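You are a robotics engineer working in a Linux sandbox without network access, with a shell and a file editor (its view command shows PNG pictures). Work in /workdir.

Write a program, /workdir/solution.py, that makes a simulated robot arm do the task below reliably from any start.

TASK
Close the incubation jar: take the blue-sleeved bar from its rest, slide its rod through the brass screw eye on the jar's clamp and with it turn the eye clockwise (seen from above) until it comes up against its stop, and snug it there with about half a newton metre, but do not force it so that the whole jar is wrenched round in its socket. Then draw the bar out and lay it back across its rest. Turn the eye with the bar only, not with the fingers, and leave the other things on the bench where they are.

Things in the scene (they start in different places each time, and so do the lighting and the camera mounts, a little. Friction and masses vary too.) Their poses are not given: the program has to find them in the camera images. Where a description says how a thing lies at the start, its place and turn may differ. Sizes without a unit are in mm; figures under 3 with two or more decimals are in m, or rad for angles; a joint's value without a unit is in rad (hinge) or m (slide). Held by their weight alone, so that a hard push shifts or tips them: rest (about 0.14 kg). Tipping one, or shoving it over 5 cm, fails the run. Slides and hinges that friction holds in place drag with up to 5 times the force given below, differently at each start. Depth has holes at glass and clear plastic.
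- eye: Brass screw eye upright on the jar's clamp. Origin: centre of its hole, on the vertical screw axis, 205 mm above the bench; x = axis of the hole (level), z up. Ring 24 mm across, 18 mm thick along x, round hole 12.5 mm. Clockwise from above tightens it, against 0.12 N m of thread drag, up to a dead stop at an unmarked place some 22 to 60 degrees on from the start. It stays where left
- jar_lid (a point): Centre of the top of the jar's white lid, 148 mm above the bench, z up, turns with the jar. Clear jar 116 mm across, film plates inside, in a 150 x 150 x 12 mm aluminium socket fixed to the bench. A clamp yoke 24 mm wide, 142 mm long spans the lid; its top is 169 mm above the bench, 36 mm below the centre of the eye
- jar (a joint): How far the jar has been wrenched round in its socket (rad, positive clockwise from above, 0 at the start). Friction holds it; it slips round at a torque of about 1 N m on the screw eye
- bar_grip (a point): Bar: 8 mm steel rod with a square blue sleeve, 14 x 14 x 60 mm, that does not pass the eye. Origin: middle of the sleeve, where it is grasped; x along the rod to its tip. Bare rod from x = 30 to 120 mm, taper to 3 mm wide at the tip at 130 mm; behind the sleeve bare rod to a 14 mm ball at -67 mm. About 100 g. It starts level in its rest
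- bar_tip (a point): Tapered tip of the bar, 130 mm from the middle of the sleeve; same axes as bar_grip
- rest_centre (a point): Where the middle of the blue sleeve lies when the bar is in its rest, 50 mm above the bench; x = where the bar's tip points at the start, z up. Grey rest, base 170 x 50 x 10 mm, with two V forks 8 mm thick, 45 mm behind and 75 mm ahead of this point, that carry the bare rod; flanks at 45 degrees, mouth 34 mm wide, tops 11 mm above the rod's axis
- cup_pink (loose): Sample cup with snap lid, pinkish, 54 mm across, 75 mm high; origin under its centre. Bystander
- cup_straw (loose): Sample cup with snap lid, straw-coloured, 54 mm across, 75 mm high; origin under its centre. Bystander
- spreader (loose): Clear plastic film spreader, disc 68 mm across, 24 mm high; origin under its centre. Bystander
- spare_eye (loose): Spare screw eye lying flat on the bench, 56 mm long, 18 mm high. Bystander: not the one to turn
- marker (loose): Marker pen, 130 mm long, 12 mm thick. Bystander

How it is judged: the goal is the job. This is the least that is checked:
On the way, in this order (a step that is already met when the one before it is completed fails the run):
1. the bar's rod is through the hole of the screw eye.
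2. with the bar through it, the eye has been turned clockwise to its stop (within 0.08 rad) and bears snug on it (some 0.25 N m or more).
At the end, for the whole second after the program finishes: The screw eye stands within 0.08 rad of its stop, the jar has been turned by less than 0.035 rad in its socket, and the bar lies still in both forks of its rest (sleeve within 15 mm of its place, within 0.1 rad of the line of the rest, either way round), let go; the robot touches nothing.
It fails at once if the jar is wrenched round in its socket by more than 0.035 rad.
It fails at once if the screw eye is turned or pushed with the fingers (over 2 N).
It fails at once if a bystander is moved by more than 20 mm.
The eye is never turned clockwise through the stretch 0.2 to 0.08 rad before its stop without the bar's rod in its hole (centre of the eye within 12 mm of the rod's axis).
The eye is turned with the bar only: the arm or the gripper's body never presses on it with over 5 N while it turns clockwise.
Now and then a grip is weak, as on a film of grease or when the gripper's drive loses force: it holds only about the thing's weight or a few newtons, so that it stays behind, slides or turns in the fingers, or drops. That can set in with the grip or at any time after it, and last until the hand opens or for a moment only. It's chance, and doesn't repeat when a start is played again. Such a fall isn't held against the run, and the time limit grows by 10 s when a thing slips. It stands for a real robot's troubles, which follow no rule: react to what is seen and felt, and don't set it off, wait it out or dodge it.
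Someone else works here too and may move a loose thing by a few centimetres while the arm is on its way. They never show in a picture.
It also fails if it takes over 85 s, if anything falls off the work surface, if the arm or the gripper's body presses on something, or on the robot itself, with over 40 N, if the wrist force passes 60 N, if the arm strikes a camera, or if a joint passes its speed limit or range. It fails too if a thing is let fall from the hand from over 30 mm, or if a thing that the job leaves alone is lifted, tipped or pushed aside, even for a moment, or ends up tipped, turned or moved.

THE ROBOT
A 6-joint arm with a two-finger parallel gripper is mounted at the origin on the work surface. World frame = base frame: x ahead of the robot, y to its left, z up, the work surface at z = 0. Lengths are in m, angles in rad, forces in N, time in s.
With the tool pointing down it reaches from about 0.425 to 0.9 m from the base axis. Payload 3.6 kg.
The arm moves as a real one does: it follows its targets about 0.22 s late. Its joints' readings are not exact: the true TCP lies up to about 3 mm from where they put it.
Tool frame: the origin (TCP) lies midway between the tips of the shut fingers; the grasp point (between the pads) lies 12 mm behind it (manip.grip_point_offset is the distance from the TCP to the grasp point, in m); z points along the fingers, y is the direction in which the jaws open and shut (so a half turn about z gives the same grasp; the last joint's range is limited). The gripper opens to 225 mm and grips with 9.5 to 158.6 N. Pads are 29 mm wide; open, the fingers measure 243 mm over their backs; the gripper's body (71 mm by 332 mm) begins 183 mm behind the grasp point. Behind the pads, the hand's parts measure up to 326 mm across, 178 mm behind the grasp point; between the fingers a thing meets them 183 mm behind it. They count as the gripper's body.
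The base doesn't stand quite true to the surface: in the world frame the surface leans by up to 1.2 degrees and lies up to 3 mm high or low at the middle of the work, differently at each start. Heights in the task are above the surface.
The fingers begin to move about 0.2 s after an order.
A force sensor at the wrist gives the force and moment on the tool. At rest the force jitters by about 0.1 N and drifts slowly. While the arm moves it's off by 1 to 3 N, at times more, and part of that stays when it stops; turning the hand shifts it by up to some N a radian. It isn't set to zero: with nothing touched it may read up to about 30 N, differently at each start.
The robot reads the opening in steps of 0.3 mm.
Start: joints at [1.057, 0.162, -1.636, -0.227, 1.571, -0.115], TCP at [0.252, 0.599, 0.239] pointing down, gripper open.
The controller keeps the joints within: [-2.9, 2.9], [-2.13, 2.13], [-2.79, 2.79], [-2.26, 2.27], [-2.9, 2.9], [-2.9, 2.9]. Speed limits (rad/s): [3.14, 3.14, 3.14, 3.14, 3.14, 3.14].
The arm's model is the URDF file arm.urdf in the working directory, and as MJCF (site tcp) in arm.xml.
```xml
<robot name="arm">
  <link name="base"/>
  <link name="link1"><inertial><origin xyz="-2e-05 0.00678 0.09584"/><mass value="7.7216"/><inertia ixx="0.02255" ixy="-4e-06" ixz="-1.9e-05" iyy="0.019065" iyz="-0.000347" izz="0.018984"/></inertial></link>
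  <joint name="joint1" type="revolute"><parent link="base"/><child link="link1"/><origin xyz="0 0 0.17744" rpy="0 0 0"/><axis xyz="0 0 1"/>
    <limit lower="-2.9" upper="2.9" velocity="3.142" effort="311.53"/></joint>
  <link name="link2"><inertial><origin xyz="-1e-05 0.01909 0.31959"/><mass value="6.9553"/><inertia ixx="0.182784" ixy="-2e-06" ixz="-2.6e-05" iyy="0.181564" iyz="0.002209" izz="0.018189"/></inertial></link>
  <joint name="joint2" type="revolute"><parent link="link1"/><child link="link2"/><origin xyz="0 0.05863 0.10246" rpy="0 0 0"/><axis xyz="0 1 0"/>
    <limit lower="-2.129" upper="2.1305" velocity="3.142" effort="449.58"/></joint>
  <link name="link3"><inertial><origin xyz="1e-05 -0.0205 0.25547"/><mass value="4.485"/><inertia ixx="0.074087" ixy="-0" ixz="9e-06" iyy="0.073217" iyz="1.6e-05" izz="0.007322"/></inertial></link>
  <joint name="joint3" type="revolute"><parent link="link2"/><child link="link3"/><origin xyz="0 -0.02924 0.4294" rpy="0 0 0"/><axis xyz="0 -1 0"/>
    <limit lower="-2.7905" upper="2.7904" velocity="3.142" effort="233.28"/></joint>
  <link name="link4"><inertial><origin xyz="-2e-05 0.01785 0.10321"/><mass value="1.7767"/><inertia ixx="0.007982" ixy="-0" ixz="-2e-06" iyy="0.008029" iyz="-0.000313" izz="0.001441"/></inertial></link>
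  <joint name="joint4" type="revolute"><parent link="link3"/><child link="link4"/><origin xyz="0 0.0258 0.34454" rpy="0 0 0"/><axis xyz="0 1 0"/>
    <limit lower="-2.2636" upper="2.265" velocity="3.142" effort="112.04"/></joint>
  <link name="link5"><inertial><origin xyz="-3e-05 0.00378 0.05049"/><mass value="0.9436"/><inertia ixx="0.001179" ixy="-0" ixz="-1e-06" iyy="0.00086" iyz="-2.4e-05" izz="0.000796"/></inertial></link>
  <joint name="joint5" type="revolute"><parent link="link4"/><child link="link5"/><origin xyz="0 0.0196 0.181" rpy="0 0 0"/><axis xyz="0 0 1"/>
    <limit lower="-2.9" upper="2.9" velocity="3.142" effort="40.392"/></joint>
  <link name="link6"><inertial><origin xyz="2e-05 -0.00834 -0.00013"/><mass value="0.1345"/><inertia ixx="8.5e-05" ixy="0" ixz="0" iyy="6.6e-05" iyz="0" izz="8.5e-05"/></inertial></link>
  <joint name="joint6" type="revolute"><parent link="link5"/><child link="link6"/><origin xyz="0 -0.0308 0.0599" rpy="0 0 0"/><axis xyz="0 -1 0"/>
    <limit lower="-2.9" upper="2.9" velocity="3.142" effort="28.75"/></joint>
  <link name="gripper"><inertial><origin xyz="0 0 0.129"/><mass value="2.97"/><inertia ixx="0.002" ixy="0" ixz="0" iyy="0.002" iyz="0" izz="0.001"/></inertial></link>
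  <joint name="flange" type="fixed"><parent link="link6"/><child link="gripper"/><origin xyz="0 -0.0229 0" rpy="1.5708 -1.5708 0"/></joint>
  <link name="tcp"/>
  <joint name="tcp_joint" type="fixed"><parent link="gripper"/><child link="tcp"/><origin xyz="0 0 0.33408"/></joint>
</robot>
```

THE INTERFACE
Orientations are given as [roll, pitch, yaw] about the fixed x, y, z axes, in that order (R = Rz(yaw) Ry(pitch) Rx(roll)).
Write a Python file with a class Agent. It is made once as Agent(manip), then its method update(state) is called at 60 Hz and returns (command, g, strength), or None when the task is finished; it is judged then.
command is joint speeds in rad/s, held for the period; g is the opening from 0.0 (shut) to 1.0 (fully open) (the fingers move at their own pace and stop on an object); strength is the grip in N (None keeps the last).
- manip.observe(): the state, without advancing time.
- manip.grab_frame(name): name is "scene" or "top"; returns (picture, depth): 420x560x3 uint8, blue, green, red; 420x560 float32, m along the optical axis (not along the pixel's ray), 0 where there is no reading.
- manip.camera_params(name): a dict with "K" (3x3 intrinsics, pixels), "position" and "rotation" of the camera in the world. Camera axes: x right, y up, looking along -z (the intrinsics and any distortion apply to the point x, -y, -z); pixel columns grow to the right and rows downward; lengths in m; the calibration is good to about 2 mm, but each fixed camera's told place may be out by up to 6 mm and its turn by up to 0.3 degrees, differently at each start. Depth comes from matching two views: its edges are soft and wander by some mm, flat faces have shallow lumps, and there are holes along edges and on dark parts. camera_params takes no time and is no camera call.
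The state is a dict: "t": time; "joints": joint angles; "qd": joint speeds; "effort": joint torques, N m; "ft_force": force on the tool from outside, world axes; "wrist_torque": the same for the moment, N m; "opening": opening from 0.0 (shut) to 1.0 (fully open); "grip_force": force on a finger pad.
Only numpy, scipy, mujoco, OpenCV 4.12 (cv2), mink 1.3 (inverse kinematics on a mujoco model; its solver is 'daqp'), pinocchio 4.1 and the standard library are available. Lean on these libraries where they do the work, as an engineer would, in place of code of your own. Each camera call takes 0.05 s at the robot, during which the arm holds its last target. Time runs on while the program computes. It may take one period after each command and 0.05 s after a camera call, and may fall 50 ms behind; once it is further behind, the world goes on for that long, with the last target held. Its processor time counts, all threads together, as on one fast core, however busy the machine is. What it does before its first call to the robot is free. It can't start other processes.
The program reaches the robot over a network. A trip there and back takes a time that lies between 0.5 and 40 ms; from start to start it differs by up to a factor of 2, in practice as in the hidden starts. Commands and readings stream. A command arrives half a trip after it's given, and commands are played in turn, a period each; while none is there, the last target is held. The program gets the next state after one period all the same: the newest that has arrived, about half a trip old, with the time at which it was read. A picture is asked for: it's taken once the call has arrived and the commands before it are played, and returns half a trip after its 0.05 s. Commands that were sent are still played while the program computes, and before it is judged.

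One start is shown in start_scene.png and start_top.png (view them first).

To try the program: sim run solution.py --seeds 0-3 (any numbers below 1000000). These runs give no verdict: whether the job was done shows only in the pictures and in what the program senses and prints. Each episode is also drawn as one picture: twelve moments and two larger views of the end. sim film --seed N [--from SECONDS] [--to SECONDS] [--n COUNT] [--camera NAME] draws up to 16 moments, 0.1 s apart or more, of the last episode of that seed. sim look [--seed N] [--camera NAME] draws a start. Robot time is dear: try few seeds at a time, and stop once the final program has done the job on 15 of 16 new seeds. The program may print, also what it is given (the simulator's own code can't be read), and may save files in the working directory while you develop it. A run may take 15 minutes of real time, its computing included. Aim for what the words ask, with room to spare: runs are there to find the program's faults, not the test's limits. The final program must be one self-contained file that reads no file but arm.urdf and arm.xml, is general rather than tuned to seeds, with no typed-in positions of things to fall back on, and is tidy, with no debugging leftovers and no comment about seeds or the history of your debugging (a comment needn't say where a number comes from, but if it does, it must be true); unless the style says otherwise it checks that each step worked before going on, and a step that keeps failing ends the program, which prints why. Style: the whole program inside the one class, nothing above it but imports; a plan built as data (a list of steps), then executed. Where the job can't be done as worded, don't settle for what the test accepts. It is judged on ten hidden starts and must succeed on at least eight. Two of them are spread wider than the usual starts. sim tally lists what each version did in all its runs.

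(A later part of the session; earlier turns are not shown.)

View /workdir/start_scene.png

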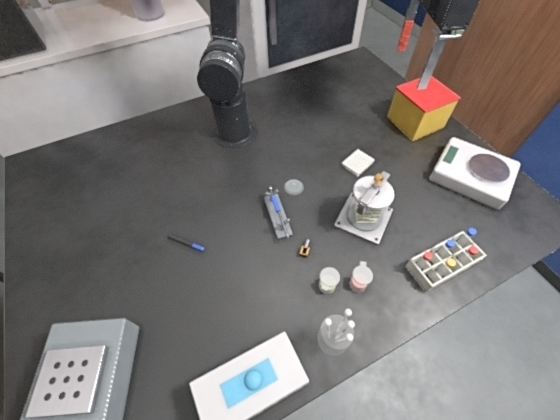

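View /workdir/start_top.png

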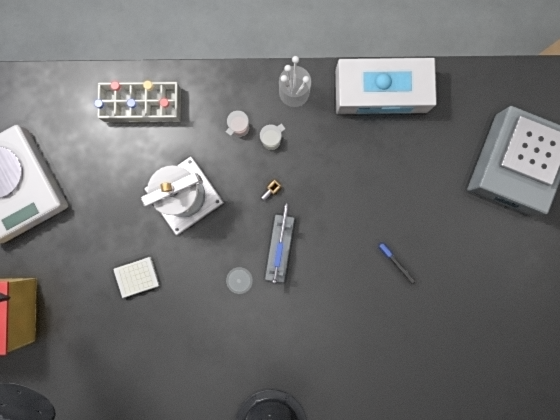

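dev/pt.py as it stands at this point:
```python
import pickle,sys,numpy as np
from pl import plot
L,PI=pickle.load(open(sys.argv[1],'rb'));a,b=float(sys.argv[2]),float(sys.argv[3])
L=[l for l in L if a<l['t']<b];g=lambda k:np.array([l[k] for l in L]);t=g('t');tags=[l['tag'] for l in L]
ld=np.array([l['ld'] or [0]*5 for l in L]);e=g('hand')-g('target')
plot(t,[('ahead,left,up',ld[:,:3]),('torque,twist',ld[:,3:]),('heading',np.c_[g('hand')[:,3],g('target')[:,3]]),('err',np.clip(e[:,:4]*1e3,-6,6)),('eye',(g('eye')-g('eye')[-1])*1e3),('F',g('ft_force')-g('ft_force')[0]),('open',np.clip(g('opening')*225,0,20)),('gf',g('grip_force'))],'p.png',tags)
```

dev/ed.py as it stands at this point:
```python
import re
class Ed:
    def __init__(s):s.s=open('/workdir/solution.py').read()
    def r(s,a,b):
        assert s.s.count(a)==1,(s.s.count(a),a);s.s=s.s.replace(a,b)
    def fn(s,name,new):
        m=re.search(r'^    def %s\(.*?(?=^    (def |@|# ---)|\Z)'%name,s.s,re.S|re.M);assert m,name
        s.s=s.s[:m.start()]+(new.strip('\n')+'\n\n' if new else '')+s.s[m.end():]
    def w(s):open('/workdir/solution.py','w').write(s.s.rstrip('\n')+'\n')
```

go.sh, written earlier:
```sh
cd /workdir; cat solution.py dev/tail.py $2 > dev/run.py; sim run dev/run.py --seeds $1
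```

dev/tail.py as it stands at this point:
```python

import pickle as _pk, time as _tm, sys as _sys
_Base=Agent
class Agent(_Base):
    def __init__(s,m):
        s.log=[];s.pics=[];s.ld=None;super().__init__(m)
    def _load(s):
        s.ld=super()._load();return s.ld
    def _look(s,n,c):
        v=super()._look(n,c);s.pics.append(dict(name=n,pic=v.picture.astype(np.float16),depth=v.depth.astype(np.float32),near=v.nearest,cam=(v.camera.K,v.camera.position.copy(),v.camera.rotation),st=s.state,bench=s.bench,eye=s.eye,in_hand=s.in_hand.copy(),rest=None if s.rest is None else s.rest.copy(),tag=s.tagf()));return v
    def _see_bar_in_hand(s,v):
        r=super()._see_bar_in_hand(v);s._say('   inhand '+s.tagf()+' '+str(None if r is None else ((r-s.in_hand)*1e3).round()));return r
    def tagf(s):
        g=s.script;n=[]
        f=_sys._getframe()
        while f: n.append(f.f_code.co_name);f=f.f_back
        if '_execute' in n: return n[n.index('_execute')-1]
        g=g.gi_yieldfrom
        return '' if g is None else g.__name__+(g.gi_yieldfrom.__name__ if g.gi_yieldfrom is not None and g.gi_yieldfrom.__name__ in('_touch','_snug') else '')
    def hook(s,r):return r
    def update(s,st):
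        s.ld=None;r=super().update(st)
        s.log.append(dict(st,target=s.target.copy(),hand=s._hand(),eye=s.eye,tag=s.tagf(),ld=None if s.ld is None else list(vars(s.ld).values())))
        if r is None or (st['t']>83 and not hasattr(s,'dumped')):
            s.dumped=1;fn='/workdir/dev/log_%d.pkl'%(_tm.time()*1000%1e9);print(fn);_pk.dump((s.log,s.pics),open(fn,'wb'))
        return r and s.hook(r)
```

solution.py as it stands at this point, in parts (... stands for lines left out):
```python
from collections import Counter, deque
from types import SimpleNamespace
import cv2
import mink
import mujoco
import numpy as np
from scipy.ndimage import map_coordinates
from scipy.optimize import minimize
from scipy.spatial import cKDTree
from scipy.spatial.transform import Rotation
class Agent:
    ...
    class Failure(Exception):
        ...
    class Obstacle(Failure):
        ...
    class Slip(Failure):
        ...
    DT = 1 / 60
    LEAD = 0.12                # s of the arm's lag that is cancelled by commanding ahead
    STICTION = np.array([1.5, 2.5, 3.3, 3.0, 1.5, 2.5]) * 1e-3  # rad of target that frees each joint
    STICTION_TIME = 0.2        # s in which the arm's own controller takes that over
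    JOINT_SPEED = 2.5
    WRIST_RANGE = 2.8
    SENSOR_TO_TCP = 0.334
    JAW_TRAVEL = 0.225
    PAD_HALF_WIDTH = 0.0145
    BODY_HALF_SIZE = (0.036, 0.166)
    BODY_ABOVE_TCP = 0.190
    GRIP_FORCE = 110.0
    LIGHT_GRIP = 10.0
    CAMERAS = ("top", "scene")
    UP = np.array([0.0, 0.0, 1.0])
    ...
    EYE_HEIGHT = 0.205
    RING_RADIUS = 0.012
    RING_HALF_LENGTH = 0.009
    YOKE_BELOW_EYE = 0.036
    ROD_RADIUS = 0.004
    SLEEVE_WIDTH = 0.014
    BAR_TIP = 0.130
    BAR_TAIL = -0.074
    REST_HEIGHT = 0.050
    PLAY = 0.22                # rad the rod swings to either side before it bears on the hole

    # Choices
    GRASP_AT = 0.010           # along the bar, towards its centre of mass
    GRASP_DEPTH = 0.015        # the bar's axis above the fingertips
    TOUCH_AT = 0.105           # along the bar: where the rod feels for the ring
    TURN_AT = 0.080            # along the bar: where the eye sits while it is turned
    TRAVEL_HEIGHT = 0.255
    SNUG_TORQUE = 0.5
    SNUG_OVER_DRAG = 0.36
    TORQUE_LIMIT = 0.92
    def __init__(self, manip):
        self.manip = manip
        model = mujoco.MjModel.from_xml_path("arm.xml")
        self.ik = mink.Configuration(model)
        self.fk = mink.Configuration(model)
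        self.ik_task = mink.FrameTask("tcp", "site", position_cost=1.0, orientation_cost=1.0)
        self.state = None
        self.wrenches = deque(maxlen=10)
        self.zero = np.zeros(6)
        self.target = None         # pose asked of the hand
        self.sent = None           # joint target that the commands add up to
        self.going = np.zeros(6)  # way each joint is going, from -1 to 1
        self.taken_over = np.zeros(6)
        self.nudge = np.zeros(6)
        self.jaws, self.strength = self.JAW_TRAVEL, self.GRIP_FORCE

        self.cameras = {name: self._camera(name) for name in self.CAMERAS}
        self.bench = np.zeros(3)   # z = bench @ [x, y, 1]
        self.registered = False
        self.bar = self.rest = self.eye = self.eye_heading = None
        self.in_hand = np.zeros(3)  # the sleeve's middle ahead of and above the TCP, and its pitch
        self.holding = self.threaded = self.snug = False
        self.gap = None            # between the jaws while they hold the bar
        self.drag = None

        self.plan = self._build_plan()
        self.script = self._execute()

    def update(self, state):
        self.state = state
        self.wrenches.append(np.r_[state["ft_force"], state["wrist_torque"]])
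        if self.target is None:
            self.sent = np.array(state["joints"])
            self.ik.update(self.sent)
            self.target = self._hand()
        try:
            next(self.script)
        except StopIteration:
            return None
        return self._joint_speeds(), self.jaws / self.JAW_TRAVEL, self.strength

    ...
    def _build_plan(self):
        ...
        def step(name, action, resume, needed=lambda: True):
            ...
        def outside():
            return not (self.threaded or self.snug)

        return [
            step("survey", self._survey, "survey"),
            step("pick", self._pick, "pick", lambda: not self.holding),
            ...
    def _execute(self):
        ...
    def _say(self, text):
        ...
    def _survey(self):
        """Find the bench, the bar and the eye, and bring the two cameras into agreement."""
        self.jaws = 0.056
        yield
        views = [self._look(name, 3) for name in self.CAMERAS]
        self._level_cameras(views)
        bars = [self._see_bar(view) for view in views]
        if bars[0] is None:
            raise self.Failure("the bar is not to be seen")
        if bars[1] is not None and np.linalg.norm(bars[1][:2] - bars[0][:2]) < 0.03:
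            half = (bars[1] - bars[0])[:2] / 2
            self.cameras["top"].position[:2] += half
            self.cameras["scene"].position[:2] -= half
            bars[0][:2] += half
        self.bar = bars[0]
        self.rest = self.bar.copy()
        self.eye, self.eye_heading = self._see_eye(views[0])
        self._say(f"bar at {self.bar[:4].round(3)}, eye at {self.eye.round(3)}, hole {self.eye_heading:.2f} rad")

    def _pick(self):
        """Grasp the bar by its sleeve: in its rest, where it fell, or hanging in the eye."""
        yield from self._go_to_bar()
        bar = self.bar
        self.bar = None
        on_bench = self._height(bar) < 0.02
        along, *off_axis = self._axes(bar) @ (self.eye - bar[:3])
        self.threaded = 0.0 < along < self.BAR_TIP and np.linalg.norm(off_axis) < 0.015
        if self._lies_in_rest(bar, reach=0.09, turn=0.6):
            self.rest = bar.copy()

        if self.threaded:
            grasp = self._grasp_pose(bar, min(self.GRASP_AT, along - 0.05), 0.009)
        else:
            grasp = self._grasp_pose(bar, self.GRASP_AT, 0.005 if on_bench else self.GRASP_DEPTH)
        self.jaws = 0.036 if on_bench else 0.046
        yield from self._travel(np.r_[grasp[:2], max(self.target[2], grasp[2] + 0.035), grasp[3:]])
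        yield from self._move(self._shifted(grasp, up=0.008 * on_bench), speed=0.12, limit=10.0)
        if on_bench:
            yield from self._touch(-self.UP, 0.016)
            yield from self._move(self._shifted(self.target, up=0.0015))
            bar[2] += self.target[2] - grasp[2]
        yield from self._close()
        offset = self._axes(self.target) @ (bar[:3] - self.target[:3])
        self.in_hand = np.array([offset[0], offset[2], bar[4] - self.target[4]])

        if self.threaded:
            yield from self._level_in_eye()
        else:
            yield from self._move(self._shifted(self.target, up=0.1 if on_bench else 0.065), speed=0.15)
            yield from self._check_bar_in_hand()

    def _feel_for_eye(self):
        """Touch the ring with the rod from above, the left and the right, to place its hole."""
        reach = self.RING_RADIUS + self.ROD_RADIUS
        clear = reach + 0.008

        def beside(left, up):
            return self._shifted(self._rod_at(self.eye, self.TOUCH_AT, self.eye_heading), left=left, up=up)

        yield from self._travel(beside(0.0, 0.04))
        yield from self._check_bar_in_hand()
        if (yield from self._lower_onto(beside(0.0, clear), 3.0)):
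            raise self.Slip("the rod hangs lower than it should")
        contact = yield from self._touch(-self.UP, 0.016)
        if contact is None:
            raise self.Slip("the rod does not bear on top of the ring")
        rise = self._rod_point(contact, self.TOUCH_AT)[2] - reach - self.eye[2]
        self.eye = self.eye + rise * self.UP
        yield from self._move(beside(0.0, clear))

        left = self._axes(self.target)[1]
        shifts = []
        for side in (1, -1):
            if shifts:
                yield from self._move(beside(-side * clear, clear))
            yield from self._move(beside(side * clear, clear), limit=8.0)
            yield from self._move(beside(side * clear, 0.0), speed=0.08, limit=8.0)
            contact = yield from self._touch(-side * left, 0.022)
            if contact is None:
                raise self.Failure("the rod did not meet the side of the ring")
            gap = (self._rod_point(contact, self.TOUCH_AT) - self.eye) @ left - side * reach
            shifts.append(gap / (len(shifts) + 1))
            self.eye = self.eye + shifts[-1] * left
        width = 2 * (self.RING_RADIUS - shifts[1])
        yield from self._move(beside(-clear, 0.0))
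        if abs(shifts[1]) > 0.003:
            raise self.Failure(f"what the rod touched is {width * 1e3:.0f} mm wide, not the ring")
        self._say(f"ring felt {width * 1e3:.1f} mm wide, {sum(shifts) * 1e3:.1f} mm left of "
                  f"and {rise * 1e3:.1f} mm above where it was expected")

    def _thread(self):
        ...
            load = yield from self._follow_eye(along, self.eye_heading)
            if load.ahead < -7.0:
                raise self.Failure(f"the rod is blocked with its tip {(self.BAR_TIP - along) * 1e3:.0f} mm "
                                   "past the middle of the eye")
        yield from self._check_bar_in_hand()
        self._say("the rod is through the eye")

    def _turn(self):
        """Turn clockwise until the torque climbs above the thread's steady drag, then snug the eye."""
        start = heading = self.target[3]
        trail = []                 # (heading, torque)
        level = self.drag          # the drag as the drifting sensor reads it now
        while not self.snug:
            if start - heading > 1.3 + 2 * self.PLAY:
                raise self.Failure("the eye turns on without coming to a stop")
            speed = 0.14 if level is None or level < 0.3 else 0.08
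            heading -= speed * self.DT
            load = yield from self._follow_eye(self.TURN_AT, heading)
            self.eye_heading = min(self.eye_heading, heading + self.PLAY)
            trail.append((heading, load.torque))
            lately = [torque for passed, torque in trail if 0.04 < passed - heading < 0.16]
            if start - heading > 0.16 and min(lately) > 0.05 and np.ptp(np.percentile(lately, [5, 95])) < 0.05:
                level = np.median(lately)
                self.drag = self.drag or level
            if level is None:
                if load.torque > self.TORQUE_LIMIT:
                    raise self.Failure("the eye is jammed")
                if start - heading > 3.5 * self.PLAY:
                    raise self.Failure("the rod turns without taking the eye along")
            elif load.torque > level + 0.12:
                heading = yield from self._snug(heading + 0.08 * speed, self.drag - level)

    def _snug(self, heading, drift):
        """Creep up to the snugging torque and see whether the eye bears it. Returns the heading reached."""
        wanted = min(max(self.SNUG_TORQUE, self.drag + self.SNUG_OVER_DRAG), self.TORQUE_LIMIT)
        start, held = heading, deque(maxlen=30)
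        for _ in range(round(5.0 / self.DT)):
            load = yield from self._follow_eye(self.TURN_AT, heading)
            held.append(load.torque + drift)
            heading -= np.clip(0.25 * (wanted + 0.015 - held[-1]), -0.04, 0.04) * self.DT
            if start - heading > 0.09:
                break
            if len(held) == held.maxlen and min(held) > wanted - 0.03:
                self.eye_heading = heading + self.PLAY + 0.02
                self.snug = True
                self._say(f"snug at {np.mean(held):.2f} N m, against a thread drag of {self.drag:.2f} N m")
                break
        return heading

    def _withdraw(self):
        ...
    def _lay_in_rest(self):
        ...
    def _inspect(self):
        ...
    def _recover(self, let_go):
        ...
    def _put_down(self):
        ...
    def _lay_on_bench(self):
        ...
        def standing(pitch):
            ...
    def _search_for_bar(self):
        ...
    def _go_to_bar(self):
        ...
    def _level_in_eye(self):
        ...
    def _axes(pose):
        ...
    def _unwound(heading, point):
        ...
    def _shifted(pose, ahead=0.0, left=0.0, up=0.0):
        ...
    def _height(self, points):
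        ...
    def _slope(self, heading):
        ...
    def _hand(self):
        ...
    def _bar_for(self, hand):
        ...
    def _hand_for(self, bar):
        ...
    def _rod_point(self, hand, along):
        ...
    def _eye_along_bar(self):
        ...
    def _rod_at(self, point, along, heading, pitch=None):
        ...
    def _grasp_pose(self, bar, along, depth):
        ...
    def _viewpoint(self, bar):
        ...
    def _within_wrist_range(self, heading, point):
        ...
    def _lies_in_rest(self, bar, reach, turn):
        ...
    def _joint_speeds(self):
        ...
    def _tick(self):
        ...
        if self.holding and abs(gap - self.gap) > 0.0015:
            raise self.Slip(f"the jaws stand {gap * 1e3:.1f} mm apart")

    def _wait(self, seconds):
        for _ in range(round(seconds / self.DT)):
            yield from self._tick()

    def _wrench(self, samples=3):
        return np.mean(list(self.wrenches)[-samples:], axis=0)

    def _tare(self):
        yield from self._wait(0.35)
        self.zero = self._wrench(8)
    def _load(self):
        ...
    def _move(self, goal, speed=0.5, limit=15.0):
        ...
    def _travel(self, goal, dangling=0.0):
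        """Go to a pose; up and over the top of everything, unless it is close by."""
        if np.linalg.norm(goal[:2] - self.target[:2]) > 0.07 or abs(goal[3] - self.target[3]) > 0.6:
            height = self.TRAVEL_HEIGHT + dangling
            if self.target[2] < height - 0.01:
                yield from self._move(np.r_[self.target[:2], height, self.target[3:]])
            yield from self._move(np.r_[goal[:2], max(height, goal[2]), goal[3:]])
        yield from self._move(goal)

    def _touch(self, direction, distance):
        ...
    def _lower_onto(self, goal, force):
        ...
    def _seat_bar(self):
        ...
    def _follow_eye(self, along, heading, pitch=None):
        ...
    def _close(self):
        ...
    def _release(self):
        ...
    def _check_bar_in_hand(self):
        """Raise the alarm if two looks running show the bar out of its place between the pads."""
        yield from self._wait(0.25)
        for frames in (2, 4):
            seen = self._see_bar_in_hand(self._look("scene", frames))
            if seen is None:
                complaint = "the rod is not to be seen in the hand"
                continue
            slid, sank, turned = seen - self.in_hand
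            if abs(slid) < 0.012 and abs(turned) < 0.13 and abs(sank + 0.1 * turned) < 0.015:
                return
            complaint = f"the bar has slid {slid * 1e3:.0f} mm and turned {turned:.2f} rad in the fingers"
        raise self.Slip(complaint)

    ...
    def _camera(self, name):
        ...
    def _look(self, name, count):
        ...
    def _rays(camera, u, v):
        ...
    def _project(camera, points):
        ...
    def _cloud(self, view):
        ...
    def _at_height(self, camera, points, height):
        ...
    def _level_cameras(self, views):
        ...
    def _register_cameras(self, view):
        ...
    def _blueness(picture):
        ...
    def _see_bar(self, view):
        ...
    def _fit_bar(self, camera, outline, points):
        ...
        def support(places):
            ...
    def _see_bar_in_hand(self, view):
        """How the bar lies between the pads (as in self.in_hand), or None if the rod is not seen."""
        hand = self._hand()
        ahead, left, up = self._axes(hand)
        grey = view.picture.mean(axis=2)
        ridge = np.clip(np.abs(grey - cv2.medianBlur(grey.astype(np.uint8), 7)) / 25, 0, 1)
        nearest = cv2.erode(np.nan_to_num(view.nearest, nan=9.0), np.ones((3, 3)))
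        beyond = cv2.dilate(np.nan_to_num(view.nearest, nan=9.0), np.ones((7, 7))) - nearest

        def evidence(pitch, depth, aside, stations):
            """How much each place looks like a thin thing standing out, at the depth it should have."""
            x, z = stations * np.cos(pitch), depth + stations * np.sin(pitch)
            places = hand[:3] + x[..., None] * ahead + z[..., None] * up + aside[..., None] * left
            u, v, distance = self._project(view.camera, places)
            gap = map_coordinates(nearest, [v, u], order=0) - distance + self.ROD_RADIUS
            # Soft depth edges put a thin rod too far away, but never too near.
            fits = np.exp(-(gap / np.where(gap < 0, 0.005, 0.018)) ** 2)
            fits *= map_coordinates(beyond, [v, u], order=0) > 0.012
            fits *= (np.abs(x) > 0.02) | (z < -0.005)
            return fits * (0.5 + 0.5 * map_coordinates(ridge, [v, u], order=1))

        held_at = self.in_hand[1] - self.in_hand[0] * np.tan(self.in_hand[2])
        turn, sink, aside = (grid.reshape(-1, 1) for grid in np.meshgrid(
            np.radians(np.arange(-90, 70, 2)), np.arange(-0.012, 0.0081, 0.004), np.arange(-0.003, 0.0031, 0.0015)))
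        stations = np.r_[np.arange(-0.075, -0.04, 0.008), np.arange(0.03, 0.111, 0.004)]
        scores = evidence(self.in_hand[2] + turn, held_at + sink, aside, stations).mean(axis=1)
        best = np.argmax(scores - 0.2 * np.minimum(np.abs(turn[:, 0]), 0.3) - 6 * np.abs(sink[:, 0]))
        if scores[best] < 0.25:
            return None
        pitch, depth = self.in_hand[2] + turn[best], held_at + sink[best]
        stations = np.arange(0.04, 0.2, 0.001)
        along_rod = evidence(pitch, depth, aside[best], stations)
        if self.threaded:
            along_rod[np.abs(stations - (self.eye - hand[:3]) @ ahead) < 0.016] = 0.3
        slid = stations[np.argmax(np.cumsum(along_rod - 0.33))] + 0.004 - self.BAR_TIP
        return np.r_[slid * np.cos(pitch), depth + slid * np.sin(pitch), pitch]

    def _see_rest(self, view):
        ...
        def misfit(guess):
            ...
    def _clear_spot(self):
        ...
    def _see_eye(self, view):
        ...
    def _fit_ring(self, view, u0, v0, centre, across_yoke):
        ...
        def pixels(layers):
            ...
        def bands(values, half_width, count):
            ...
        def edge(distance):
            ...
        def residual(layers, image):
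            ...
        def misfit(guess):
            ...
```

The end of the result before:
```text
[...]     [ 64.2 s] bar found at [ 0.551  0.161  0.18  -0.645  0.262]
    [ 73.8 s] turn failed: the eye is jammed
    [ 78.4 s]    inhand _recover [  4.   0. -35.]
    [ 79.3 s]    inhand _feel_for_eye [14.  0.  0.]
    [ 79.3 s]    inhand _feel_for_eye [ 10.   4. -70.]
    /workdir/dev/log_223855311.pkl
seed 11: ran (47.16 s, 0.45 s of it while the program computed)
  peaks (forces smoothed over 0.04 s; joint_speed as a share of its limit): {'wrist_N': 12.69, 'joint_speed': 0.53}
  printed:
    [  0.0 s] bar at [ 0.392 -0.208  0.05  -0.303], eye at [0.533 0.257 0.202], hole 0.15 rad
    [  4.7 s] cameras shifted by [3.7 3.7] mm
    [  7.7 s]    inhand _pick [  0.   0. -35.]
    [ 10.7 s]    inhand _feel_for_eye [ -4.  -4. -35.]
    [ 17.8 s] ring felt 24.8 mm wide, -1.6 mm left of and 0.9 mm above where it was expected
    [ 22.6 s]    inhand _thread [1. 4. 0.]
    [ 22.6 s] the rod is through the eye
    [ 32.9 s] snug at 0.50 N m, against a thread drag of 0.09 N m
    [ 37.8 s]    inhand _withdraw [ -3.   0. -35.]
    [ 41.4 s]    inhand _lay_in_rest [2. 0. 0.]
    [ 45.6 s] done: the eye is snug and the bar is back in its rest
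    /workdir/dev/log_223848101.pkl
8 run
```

```bash
cd /workdir/dev; python pt.py log_223818826.pkl 20 51; ls -la *.pkl | tail -5
```

View /workdir/dev/p.png

```text
-rw-r--r-- 1 agent agent 52488621 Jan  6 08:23 log_223818826.pkl
-rw-r--r-- 1 agent agent 34334873 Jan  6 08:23 log_223824323.pkl
-rw-r--r-- 1 agent agent 34627796 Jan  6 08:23 log_223827320.pkl
-rw-r--r-- 1 agent agent 34590103 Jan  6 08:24 log_223848101.pkl
-rw-r--r-- 1 agent agent 67108864 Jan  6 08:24 log_223855311.pkl
```

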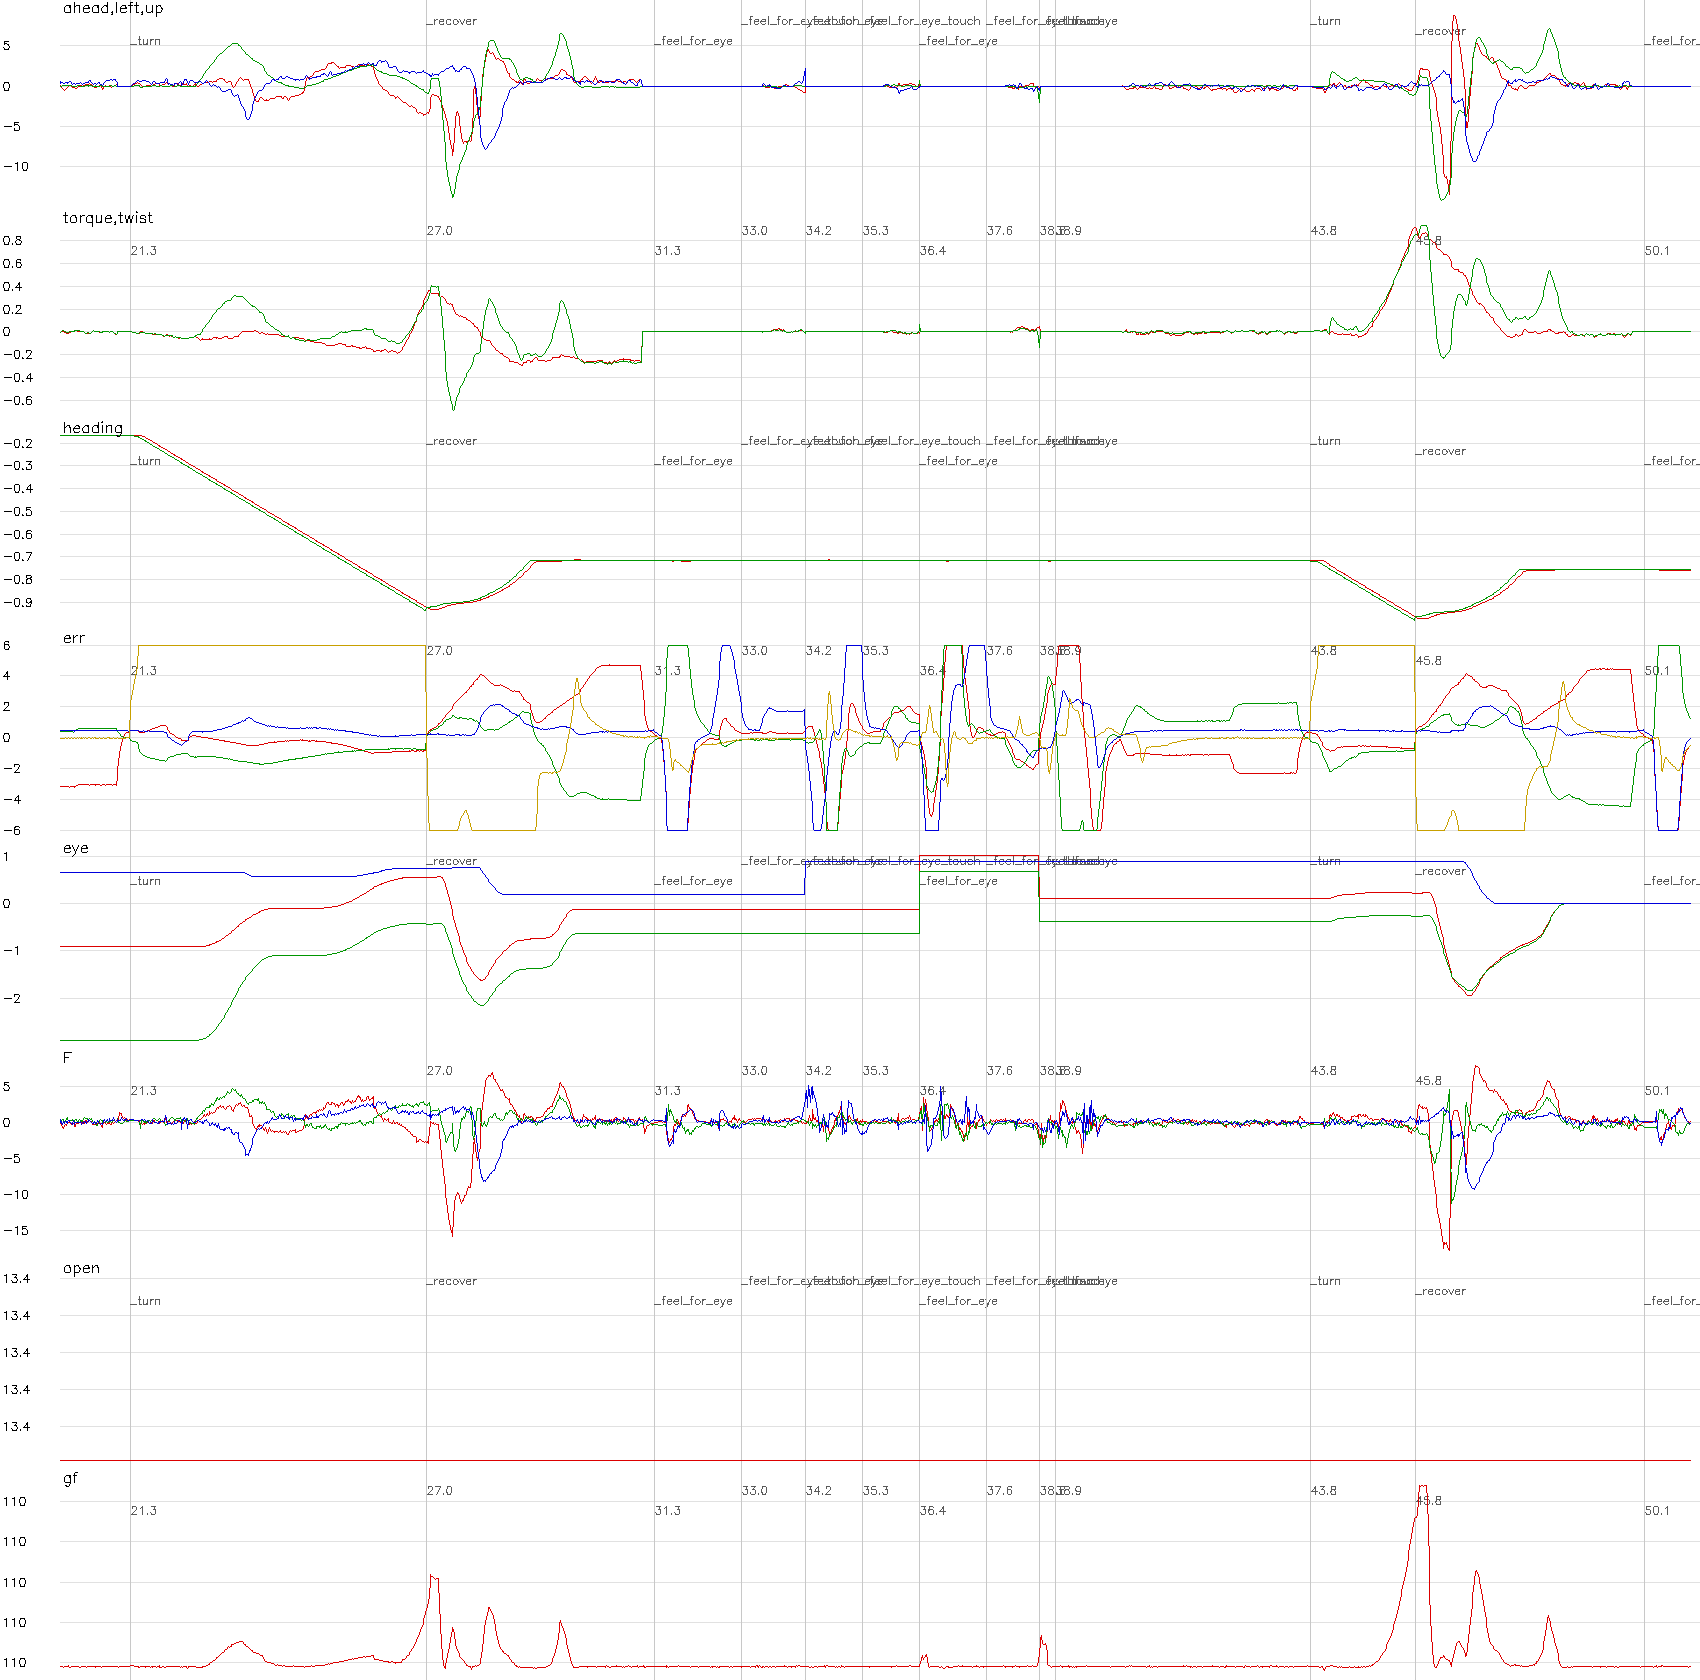

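```bash
cd /workdir/dev; rm log_223855311.pkl; cat > dr.py <<'E'
import pickle,glob,numpy as np
np.set_printoptions(precision=3,suppress=True,linewidth=200)
for f in sorted(glob.glob('log_*.pkl')):
    L,_=pickle.load(open(f,'rb'));pickle.dump((L,[p for p in _ if p['name']=='scene'][:9]),open(f,'wb')) if 0 else 0
    g=lambda k:np.array([l[k] for l in L]);q=g('joints');h=g('hand');M=g('wrist_torque');F=g('ft_force')
    sp=np.abs(g('qd')).max(1);tag=g('tag')
    k=(sp<.15)&np.isin(tag,['_survey','_pick','_feel_for_eye_touch','_lay_in_rest','_inspect'])
    out=[]
    for name,X in(('head',h[:,3:4]),('q6',q[:,5:6]),('q1q6',q[:,[0,5]]),('sincos',np.c_[np.sin(h[:,3]),np.cos(h[:,3])]),('sc6',np.c_[np.sin(q[:,5]),np.cos(q[:,5])])):
        A=np.c_[X,np.ones(len(X))][k];w=np.linalg.lstsq(A,M[k,2],rcond=None)[0];out.append('%s %s %.4f'%(name,w[:-1],np.std(A@w-M[k,2])))
    print(f[4:13],' | '.join(out))
E
python dr.py
```

```text
223504701 head [-0.] 0.0137 | q6 [0.012] 0.0123 | q1q6 [ 0.021 -0.001] 0.0111 | sincos [-0.043 -0.107] 0.0108 | sc6 [-0.042  0.144] 0.0111
223521893 head [-0.051] 0.0099 | q6 [0.023] 0.0156 | q1q6 [-0.048  0.055] 0.0097 | sincos [-0.065 -0.007] 0.0097 | sc6 [ 0.016 -0.095] 0.0130
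223718190 head [0.238] 0.8447 | q6 [-0.795] 0.8201 | q1q6 [ 0.042 -0.83 ] 0.8201 | sincos [2.466 4.792] 0.8154 | sc6 [-1.237 -6.32 ] 0.8150
223718429 head [-0.039] 0.0112 | q6 [0.03] 0.0159 | q1q6 [-0.038  0.04 ] 0.0112 | sincos [-0.046  0.001] 0.0112 | sc6 [0.057 0.042] 0.0158
223718664 head [-0.053] 0.0096 | q6 [0.011] 0.0182 | q1q6 [-0.052  0.054] 0.0096 | sincos [-0.087 -0.064] 0.0078 | sc6 [-0.029 -0.154] 0.0151
223722459 head [0.322] 0.7700 | q6 [-0.391] 0.7578 | q1q6 [-0.222 -0.248] 0.7569 | sincos [0.886 1.788] 0.7576 | sc6 [-0.157 -3.2  ] 0.7517
223795104 head [0.279] 0.0251 | q6 [-0.053] 0.0826 | q1q6 [ 0.298 -0.259] 0.0214 | sincos [ 0.179 -0.358] 0.0125 | sc6 [-0.06  -0.011] 0.0826
223795446 head [-0.029] 0.0157 | q6 [0.013] 0.0171 | q1q6 [-0.029  0.029] 0.0157 | sincos [-0.029  0.012] 0.0157 | sc6 [ 0.02  -0.081] 0.0167
223797124 head [0.076] 0.0114 | q6 [0.008] 0.0219 | q1q6 [ 0.077 -0.06 ] 0.0107 | sincos [ 0.061 -0.091] 0.0087 | sc6 [-0.016  0.176] 0.0200
223818826 head [0.385] 0.0306 | q6 [-0.332] 0.0995 | q1q6 [ 0.343 -0.419] 0.0246 | sincos [0.432 0.179] 0.0146 | sc6 [-0.345 -0.918] 0.0967
223824323 head [-0.094] 0.0147 | q6 [-0.029] 0.0232 | q1q6 [-0.092  0.078] 0.0144 | sincos [-0.033  0.143] 0.0128 | sc6 [-0.    -0.079] 0.0231
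223827320 head [0.006] 0.0104 | q6 [0.] 0.0108 | q1q6 [ 0.009 -0.   ] 0.0101 | sincos [-0.01  -0.042] 0.0101 | sc6 [ 0.002 -0.007] 0.0107
223848101 head [0.036] 0.0150 | q6 [0.006] 0.0199 | q1q6 [ 0.035 -0.034] 0.0150 | sincos [0.053 0.078] 0.0104 | sc6 [0.04  0.121] 0.0121
```

```bash
cd /workdir/dev; cat > e5.py <<'E'
from ed import Ed
e=Ed()
e.r("""        self.wrenches.append(np.r_[state["ft_force"], state["wrist_torque"]])
""","""        self.wrenches.append(np.r_[state["ft_force"], state["wrist_torque"]] - self._drift())
""")
e.r("        self.zero = np.zeros(6)\n","        self.zero = np.zeros(6)\n        self.drift_fit = None      # how the force sensor's zero shifts with the hand's heading\n")
e.r("""            step("pick", self""","""            step("calibrate", self._calibrate_sensor, "calibrate"),
            step("pick", self""")
e.r("    def _pick(self):",'''    def _calibrate_sensor(self):
        """Swing the empty hand through the headings of the turn, to learn the force sensor's drift."""
        first, last = self.eye_heading, self.eye_heading - self.LONGEST_TURN
        above = np.r_[self._viewpoint(self.bar)[:2], self.TRAVEL_HEIGHT, first, 0.0]
        yield from self._travel(above)
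        yield from self._wait(0.25)
        headings, wrenches = [], []
        for _ in self._move(np.r_[above[:3], self._within_wrist_range(last, above), 0.0]):
            yield
            headings.append(self._hand()[3])
            wrenches.append(self.wrenches[-1])
        design = np.c_[np.sin(headings), np.cos(headings), np.ones(len(headings))]
        weights = np.linalg.lstsq(design, wrenches, rcond=None)[0]
        scatter = np.std(design @ weights - wrenches, axis=0)[5]
        if scatter > 0.04:
            raise self.Failure(f"the torque reading scatters by {scatter:.2f} N m")
        self.drift_fit = (min(headings), max(headings), weights)
        self.wrenches.clear()
        yield from self._wait(0.1)

    def _pick(self):''')
e.r("    def _wrench(self",'''    def _drift(self):
        if self.drift_fit is None:
            return 0.0
        least, most, weights = self.drift_fit
        heading = np.clip(self._hand()[3], least, most)
        return np.array([np.sin(heading), np.cos(heading), 1.0]) @ weights

    def _wrench(self''')
e.r("    PLAY = 0.22 ","    LEAST_TURN = 0.38          # rad from the eye's start to its stop\n    LONGEST_TURN = 1.3         # rad the bar may have to swing, play included\n    THREAD_DRAG = 0.12\n    PLAY = 0.22 ")
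e.r("        self.drag = None\n","        self.drag = self.THREAD_DRAG\n")
e.r("self.bar = self.rest = self.eye = self.eye_heading = None","self.bar = self.rest = self.eye = None\n        self.eye_heading = self.eye_start = None")
e.r("        self.eye, self.eye_heading = self._see_eye(views[0])\n","        self.eye, self.eye_heading = self._see_eye(views[0])\n        self.eye_start = self.eye_heading\n")
e.fn('_turn','''
    def _turn(self):
        """Turn clockwise until the torque climbs above the thread's steady drag, then snug the eye."""
        heading = self.target[3]
        trail = []                 # (heading, torque)
        while not self.snug:
            speed = 0.14 if self.drag < 0.3 else 0.08
            heading -= speed * self.DT
            load = yield from self._follow_eye(self.TURN_AT, heading)
            self.eye_heading = min(self.eye_heading, heading + self.PLAY)
            trail.append((heading, load.torque))
            lately = [torque for passed, torque in trail if 0.04 < passed - heading < 0.16]
            if len(lately) > 45 and min(lately) > 0.06 and np.ptp(np.percentile(lately, [5, 95])) < 0.05:
                self.drag = np.median(lately)
            swung = self.eye_start - heading
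            if swung > self.LONGEST_TURN + 0.3:
                raise self.Failure("the bar turns on without coming to a stop")
            if load.torque > self.TORQUE_LIMIT:
                raise self.Failure("the eye is jammed")
            if swung > self.LEAST_TURN + self.PLAY / 2 and load.torque > self.drag + 0.13:
                heading = yield from self._snug(heading + 0.08 * speed)
''')
e.r("def _snug(self, heading, drift):","def _snug(self, heading):")
e.r("held.append(load.torque + drift)","held.append(load.torque)")
e.r("self.drag + self.SNUG_OVER_DRAG), self.TORQUE_LIMIT)","self.drag + self.SNUG_OVER_DRAG), self.TORQUE_LIMIT - 0.05)")
e.r("heading + self.PLAY + 0.02","heading + self.PLAY + 0.04")
e.r("+ 0.004 - self.BAR_TIP","+ 0.002 - self.BAR_TIP")
e.r("""            if abs(slid) < 0.012 and abs(turned) < 0.13 and abs(sank + 0.1 * turned) < 0.015:
                return
""","""            level = abs(turned) < 0.15 and abs(sank + 0.1 * turned) < 0.016
            if abs(slid) < 0.017 and (level or self.threaded and abs(turned) < self.PLAY):
                return slid
""")
e.r('show the bar out of its place between the pads."""','show the bar out of its place. Returns how far it slid."""')
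e.r("""        yield from self._check_bar_in_hand()
        self.rest = self._see_rest""","""        slid = yield from self._check_bar_in_hand()
        if abs(slid) > 0.006:
            self.in_hand[0] += slid
        self.rest = self._see_rest""")
e.r("""        if np.linalg.norm(goal[:2] - self.target[:2]) > 0.07 or abs(goal[3] - self.target[3]) > 0.6:
            height = self.TRAVEL_HEIGHT + dangling
            if self.target[2] < height - 0.01:
                yield from self._move(np.r_[self.target[:2], height, self.target[3:]])
            yield from self._move(np.r_[goal[:2], max(height, goal[2]), goal[3:]])
        yield from self._move(goal)
""","""        height = max(self.TRAVEL_HEIGHT + dangling, goal[2])
        if np.linalg.norm(goal[:2] - self.target[:2]) > 0.07 or self.holding and abs(goal[3] - self.target[3]) > 0.3:
            if self.target[2] < height - 0.01:
                yield from self._move(np.r_[self.target[:2], height, self.target[3:]])
            yield from self._move(np.r_[goal[:2], height, goal[3:]])
        if not np.allclose(goal, self.target):
            yield from self._move(goal)
""")
e.w()
E
python e5.py; sed -i "s/s.pics.append(dict(name=n,pic=v.picture.astype(np.float16),depth=v.depth.astype(np.float32),near=v.nearest,/len(s.pics)<24 and s.pics.append(dict(name=n,pic=v.picture.round().astype(np.uint8),depth=v.depth.astype(np.float32),near=v.nearest,/" tail.py; rm log_2237* log_2235*; bash go.sh 5,10,12,13 2>&1 | grep -v drawn
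```

```text
seed 5: ran (51.53 s, 0.44 s of it while the program computed)
  peaks (forces smoothed over 0.04 s; joint_speed as a share of its limit): {'wrist_N': 7.84, 'joint_speed': 0.45}
  printed:
    [  0.0 s] bar at [ 0.532  0.14   0.052 -0.37 ], eye at [ 0.502 -0.176  0.202], hole -0.16 rad
    [  6.0 s] cameras shifted by [-1.7  1.5] mm
    [  9.0 s]    inhand _pick [ -4.  -4. 454.]
    [  9.0 s]    inhand _pick [  1.  -0. 419.]
    [  9.0 s] pick failed: the bar has slid 1 mm and turned 0.42 rad in the fingers
    [  9.6 s]    inhand _recover [ -2.  -4. 419.]
    [ 17.4 s]    inhand _pick [  2.   0. -35.]
    [ 20.1 s]    inhand _feel_for_eye [8. 0. 0.]
    [ 27.1 s] ring felt 25.0 mm wide, 0.8 mm left of and -0.1 mm above where it was expected
    [ 32.0 s]    inhand _thread [9. 4. 0.]
    [ 32.0 s] the rod is through the eye
    [ 38.7 s] snug at 0.50 N m, against a thread drag of 0.13 N m
    [ 42.9 s]    inhand _withdraw [ 0. -4.  0.]
    [ 45.7 s]    inhand _lay_in_rest [  3.   0. -70.]
    [ 50.0 s] done: the eye is snug and the bar is back in its rest
    /workdir/dev/log_223971812.pkl
seed 10: ran (48.28 s, 0.47 s of it while the program computed)
  peaks (forces smoothed over 0.04 s; joint_speed as a share of its limit): {'wrist_N': 19.53, 'joint_speed': 0.68}
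  printed:
    [  0.0 s] bar at [ 0.452 -0.197  0.05   0.282], eye at [0.628 0.107 0.206], hole -0.12 rad
    [  7.7 s] cameras shifted by [-4.  -4.5] mm
    [ 10.7 s]    inhand _pick [2. 0. 0.]
    [ 13.4 s]    inhand _feel_for_eye [ -1.   0. -35.]
    [ 20.3 s] ring felt 25.1 mm wide, 2.7 mm left of and -0.9 mm above where it was expected
    [ 25.1 s]    inhand _thread [3. 0. 0.]
    [ 25.1 s] the rod is through the eye
    [ 33.8 s] snug at 0.56 N m, against a thread drag of 0.15 N m
    [ 39.4 s]    inhand _withdraw [2. 0. 0.]
    [ 42.4 s]    inhand _lay_in_rest [  1.   0. -35.]
    [ 46.7 s] done: the eye is snug and the bar is back in its rest
    /workdir/dev/log_223966756.pkl
seed 12: ran (44.93 s, 0.47 s of it while the program computed)
  peaks (forces smoothed over 0.04 s; joint_speed as a share of its limit): {'wrist_N': 15.44, 'joint_speed': 0.45}
  printed:
    [  0.0 s] bar at [ 0.514  0.12   0.047 -0.318], eye at [ 0.62  -0.129  0.206], hole 0.09 rad
    [  5.9 s] cameras shifted by [-1.8 -1.7] mm
    [  8.9 s]    inhand _pick [-1.  0.  0.]
    [ 11.5 s]    inhand _feel_for_eye [5. 0. 0.]
    [ 18.0 s] ring felt 26.8 mm wide, 4.6 mm left of and 0.3 mm above where it was expected
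    [ 22.8 s]    inhand _thread [ 4. -0. 70.]
    [ 22.8 s] the rod is through the eye
    [ 31.9 s] snug at 0.51 N m, against a thread drag of 0.12 N m
    [ 36.5 s]    inhand _withdraw [-1.  0.  0.]
    [ 39.1 s]    inhand _lay_in_rest [-4.  0.  0.]
    [ 43.4 s] done: the eye is snug and the bar is back in its rest
    /workdir/dev/log_223965741.pkl
seed 13: ran (34.56 s, 0.41 s of it while the program computed)
  peaks (forces smoothed over 0.04 s; joint_speed as a share of its limit): {'wrist_N': 12.74, 'joint_speed': 0.45}
  printed:
    [  0.0 s] bar at [ 0.599  0.102  0.051 -0.397], eye at [ 0.569 -0.074  0.205], hole 0.20 rad
    [  5.9 s] cameras shifted by [-6.1 -2.3] mm
    [  9.0 s]    inhand _pick [  1.  -5. 489.]
    [  9.0 s]    inhand _pick [ -0.  -0. 454.]
    [  9.0 s] pick failed: the bar has slid -0 mm and turned 0.45 rad in the fingers
    [  9.6 s]    inhand _recover [  1.  -5. 524.]
    [ 15.0 s] pick failed: the jaws closed to 16.4 mm, not on the sleeve
    [ 19.0 s] bar found at [ 0.591  0.101  0.051 -0.163 -0.008]
    [ 23.6 s] pick failed: the jaws closed to 16.4 mm, not on the sleeve
    [ 27.6 s] bar found at [ 0.591  0.1    0.051 -0.164 -0.008]
    [ 32.2 s] pick failed: the jaws closed to 16.4 mm, not on the sleeve
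    [ 33.2 s] giving up: pick failed 4 times, last because the jaws closed to 16.4 mm, not on the sleeve
    /workdir/dev/log_223964175.pkl
4 run
```

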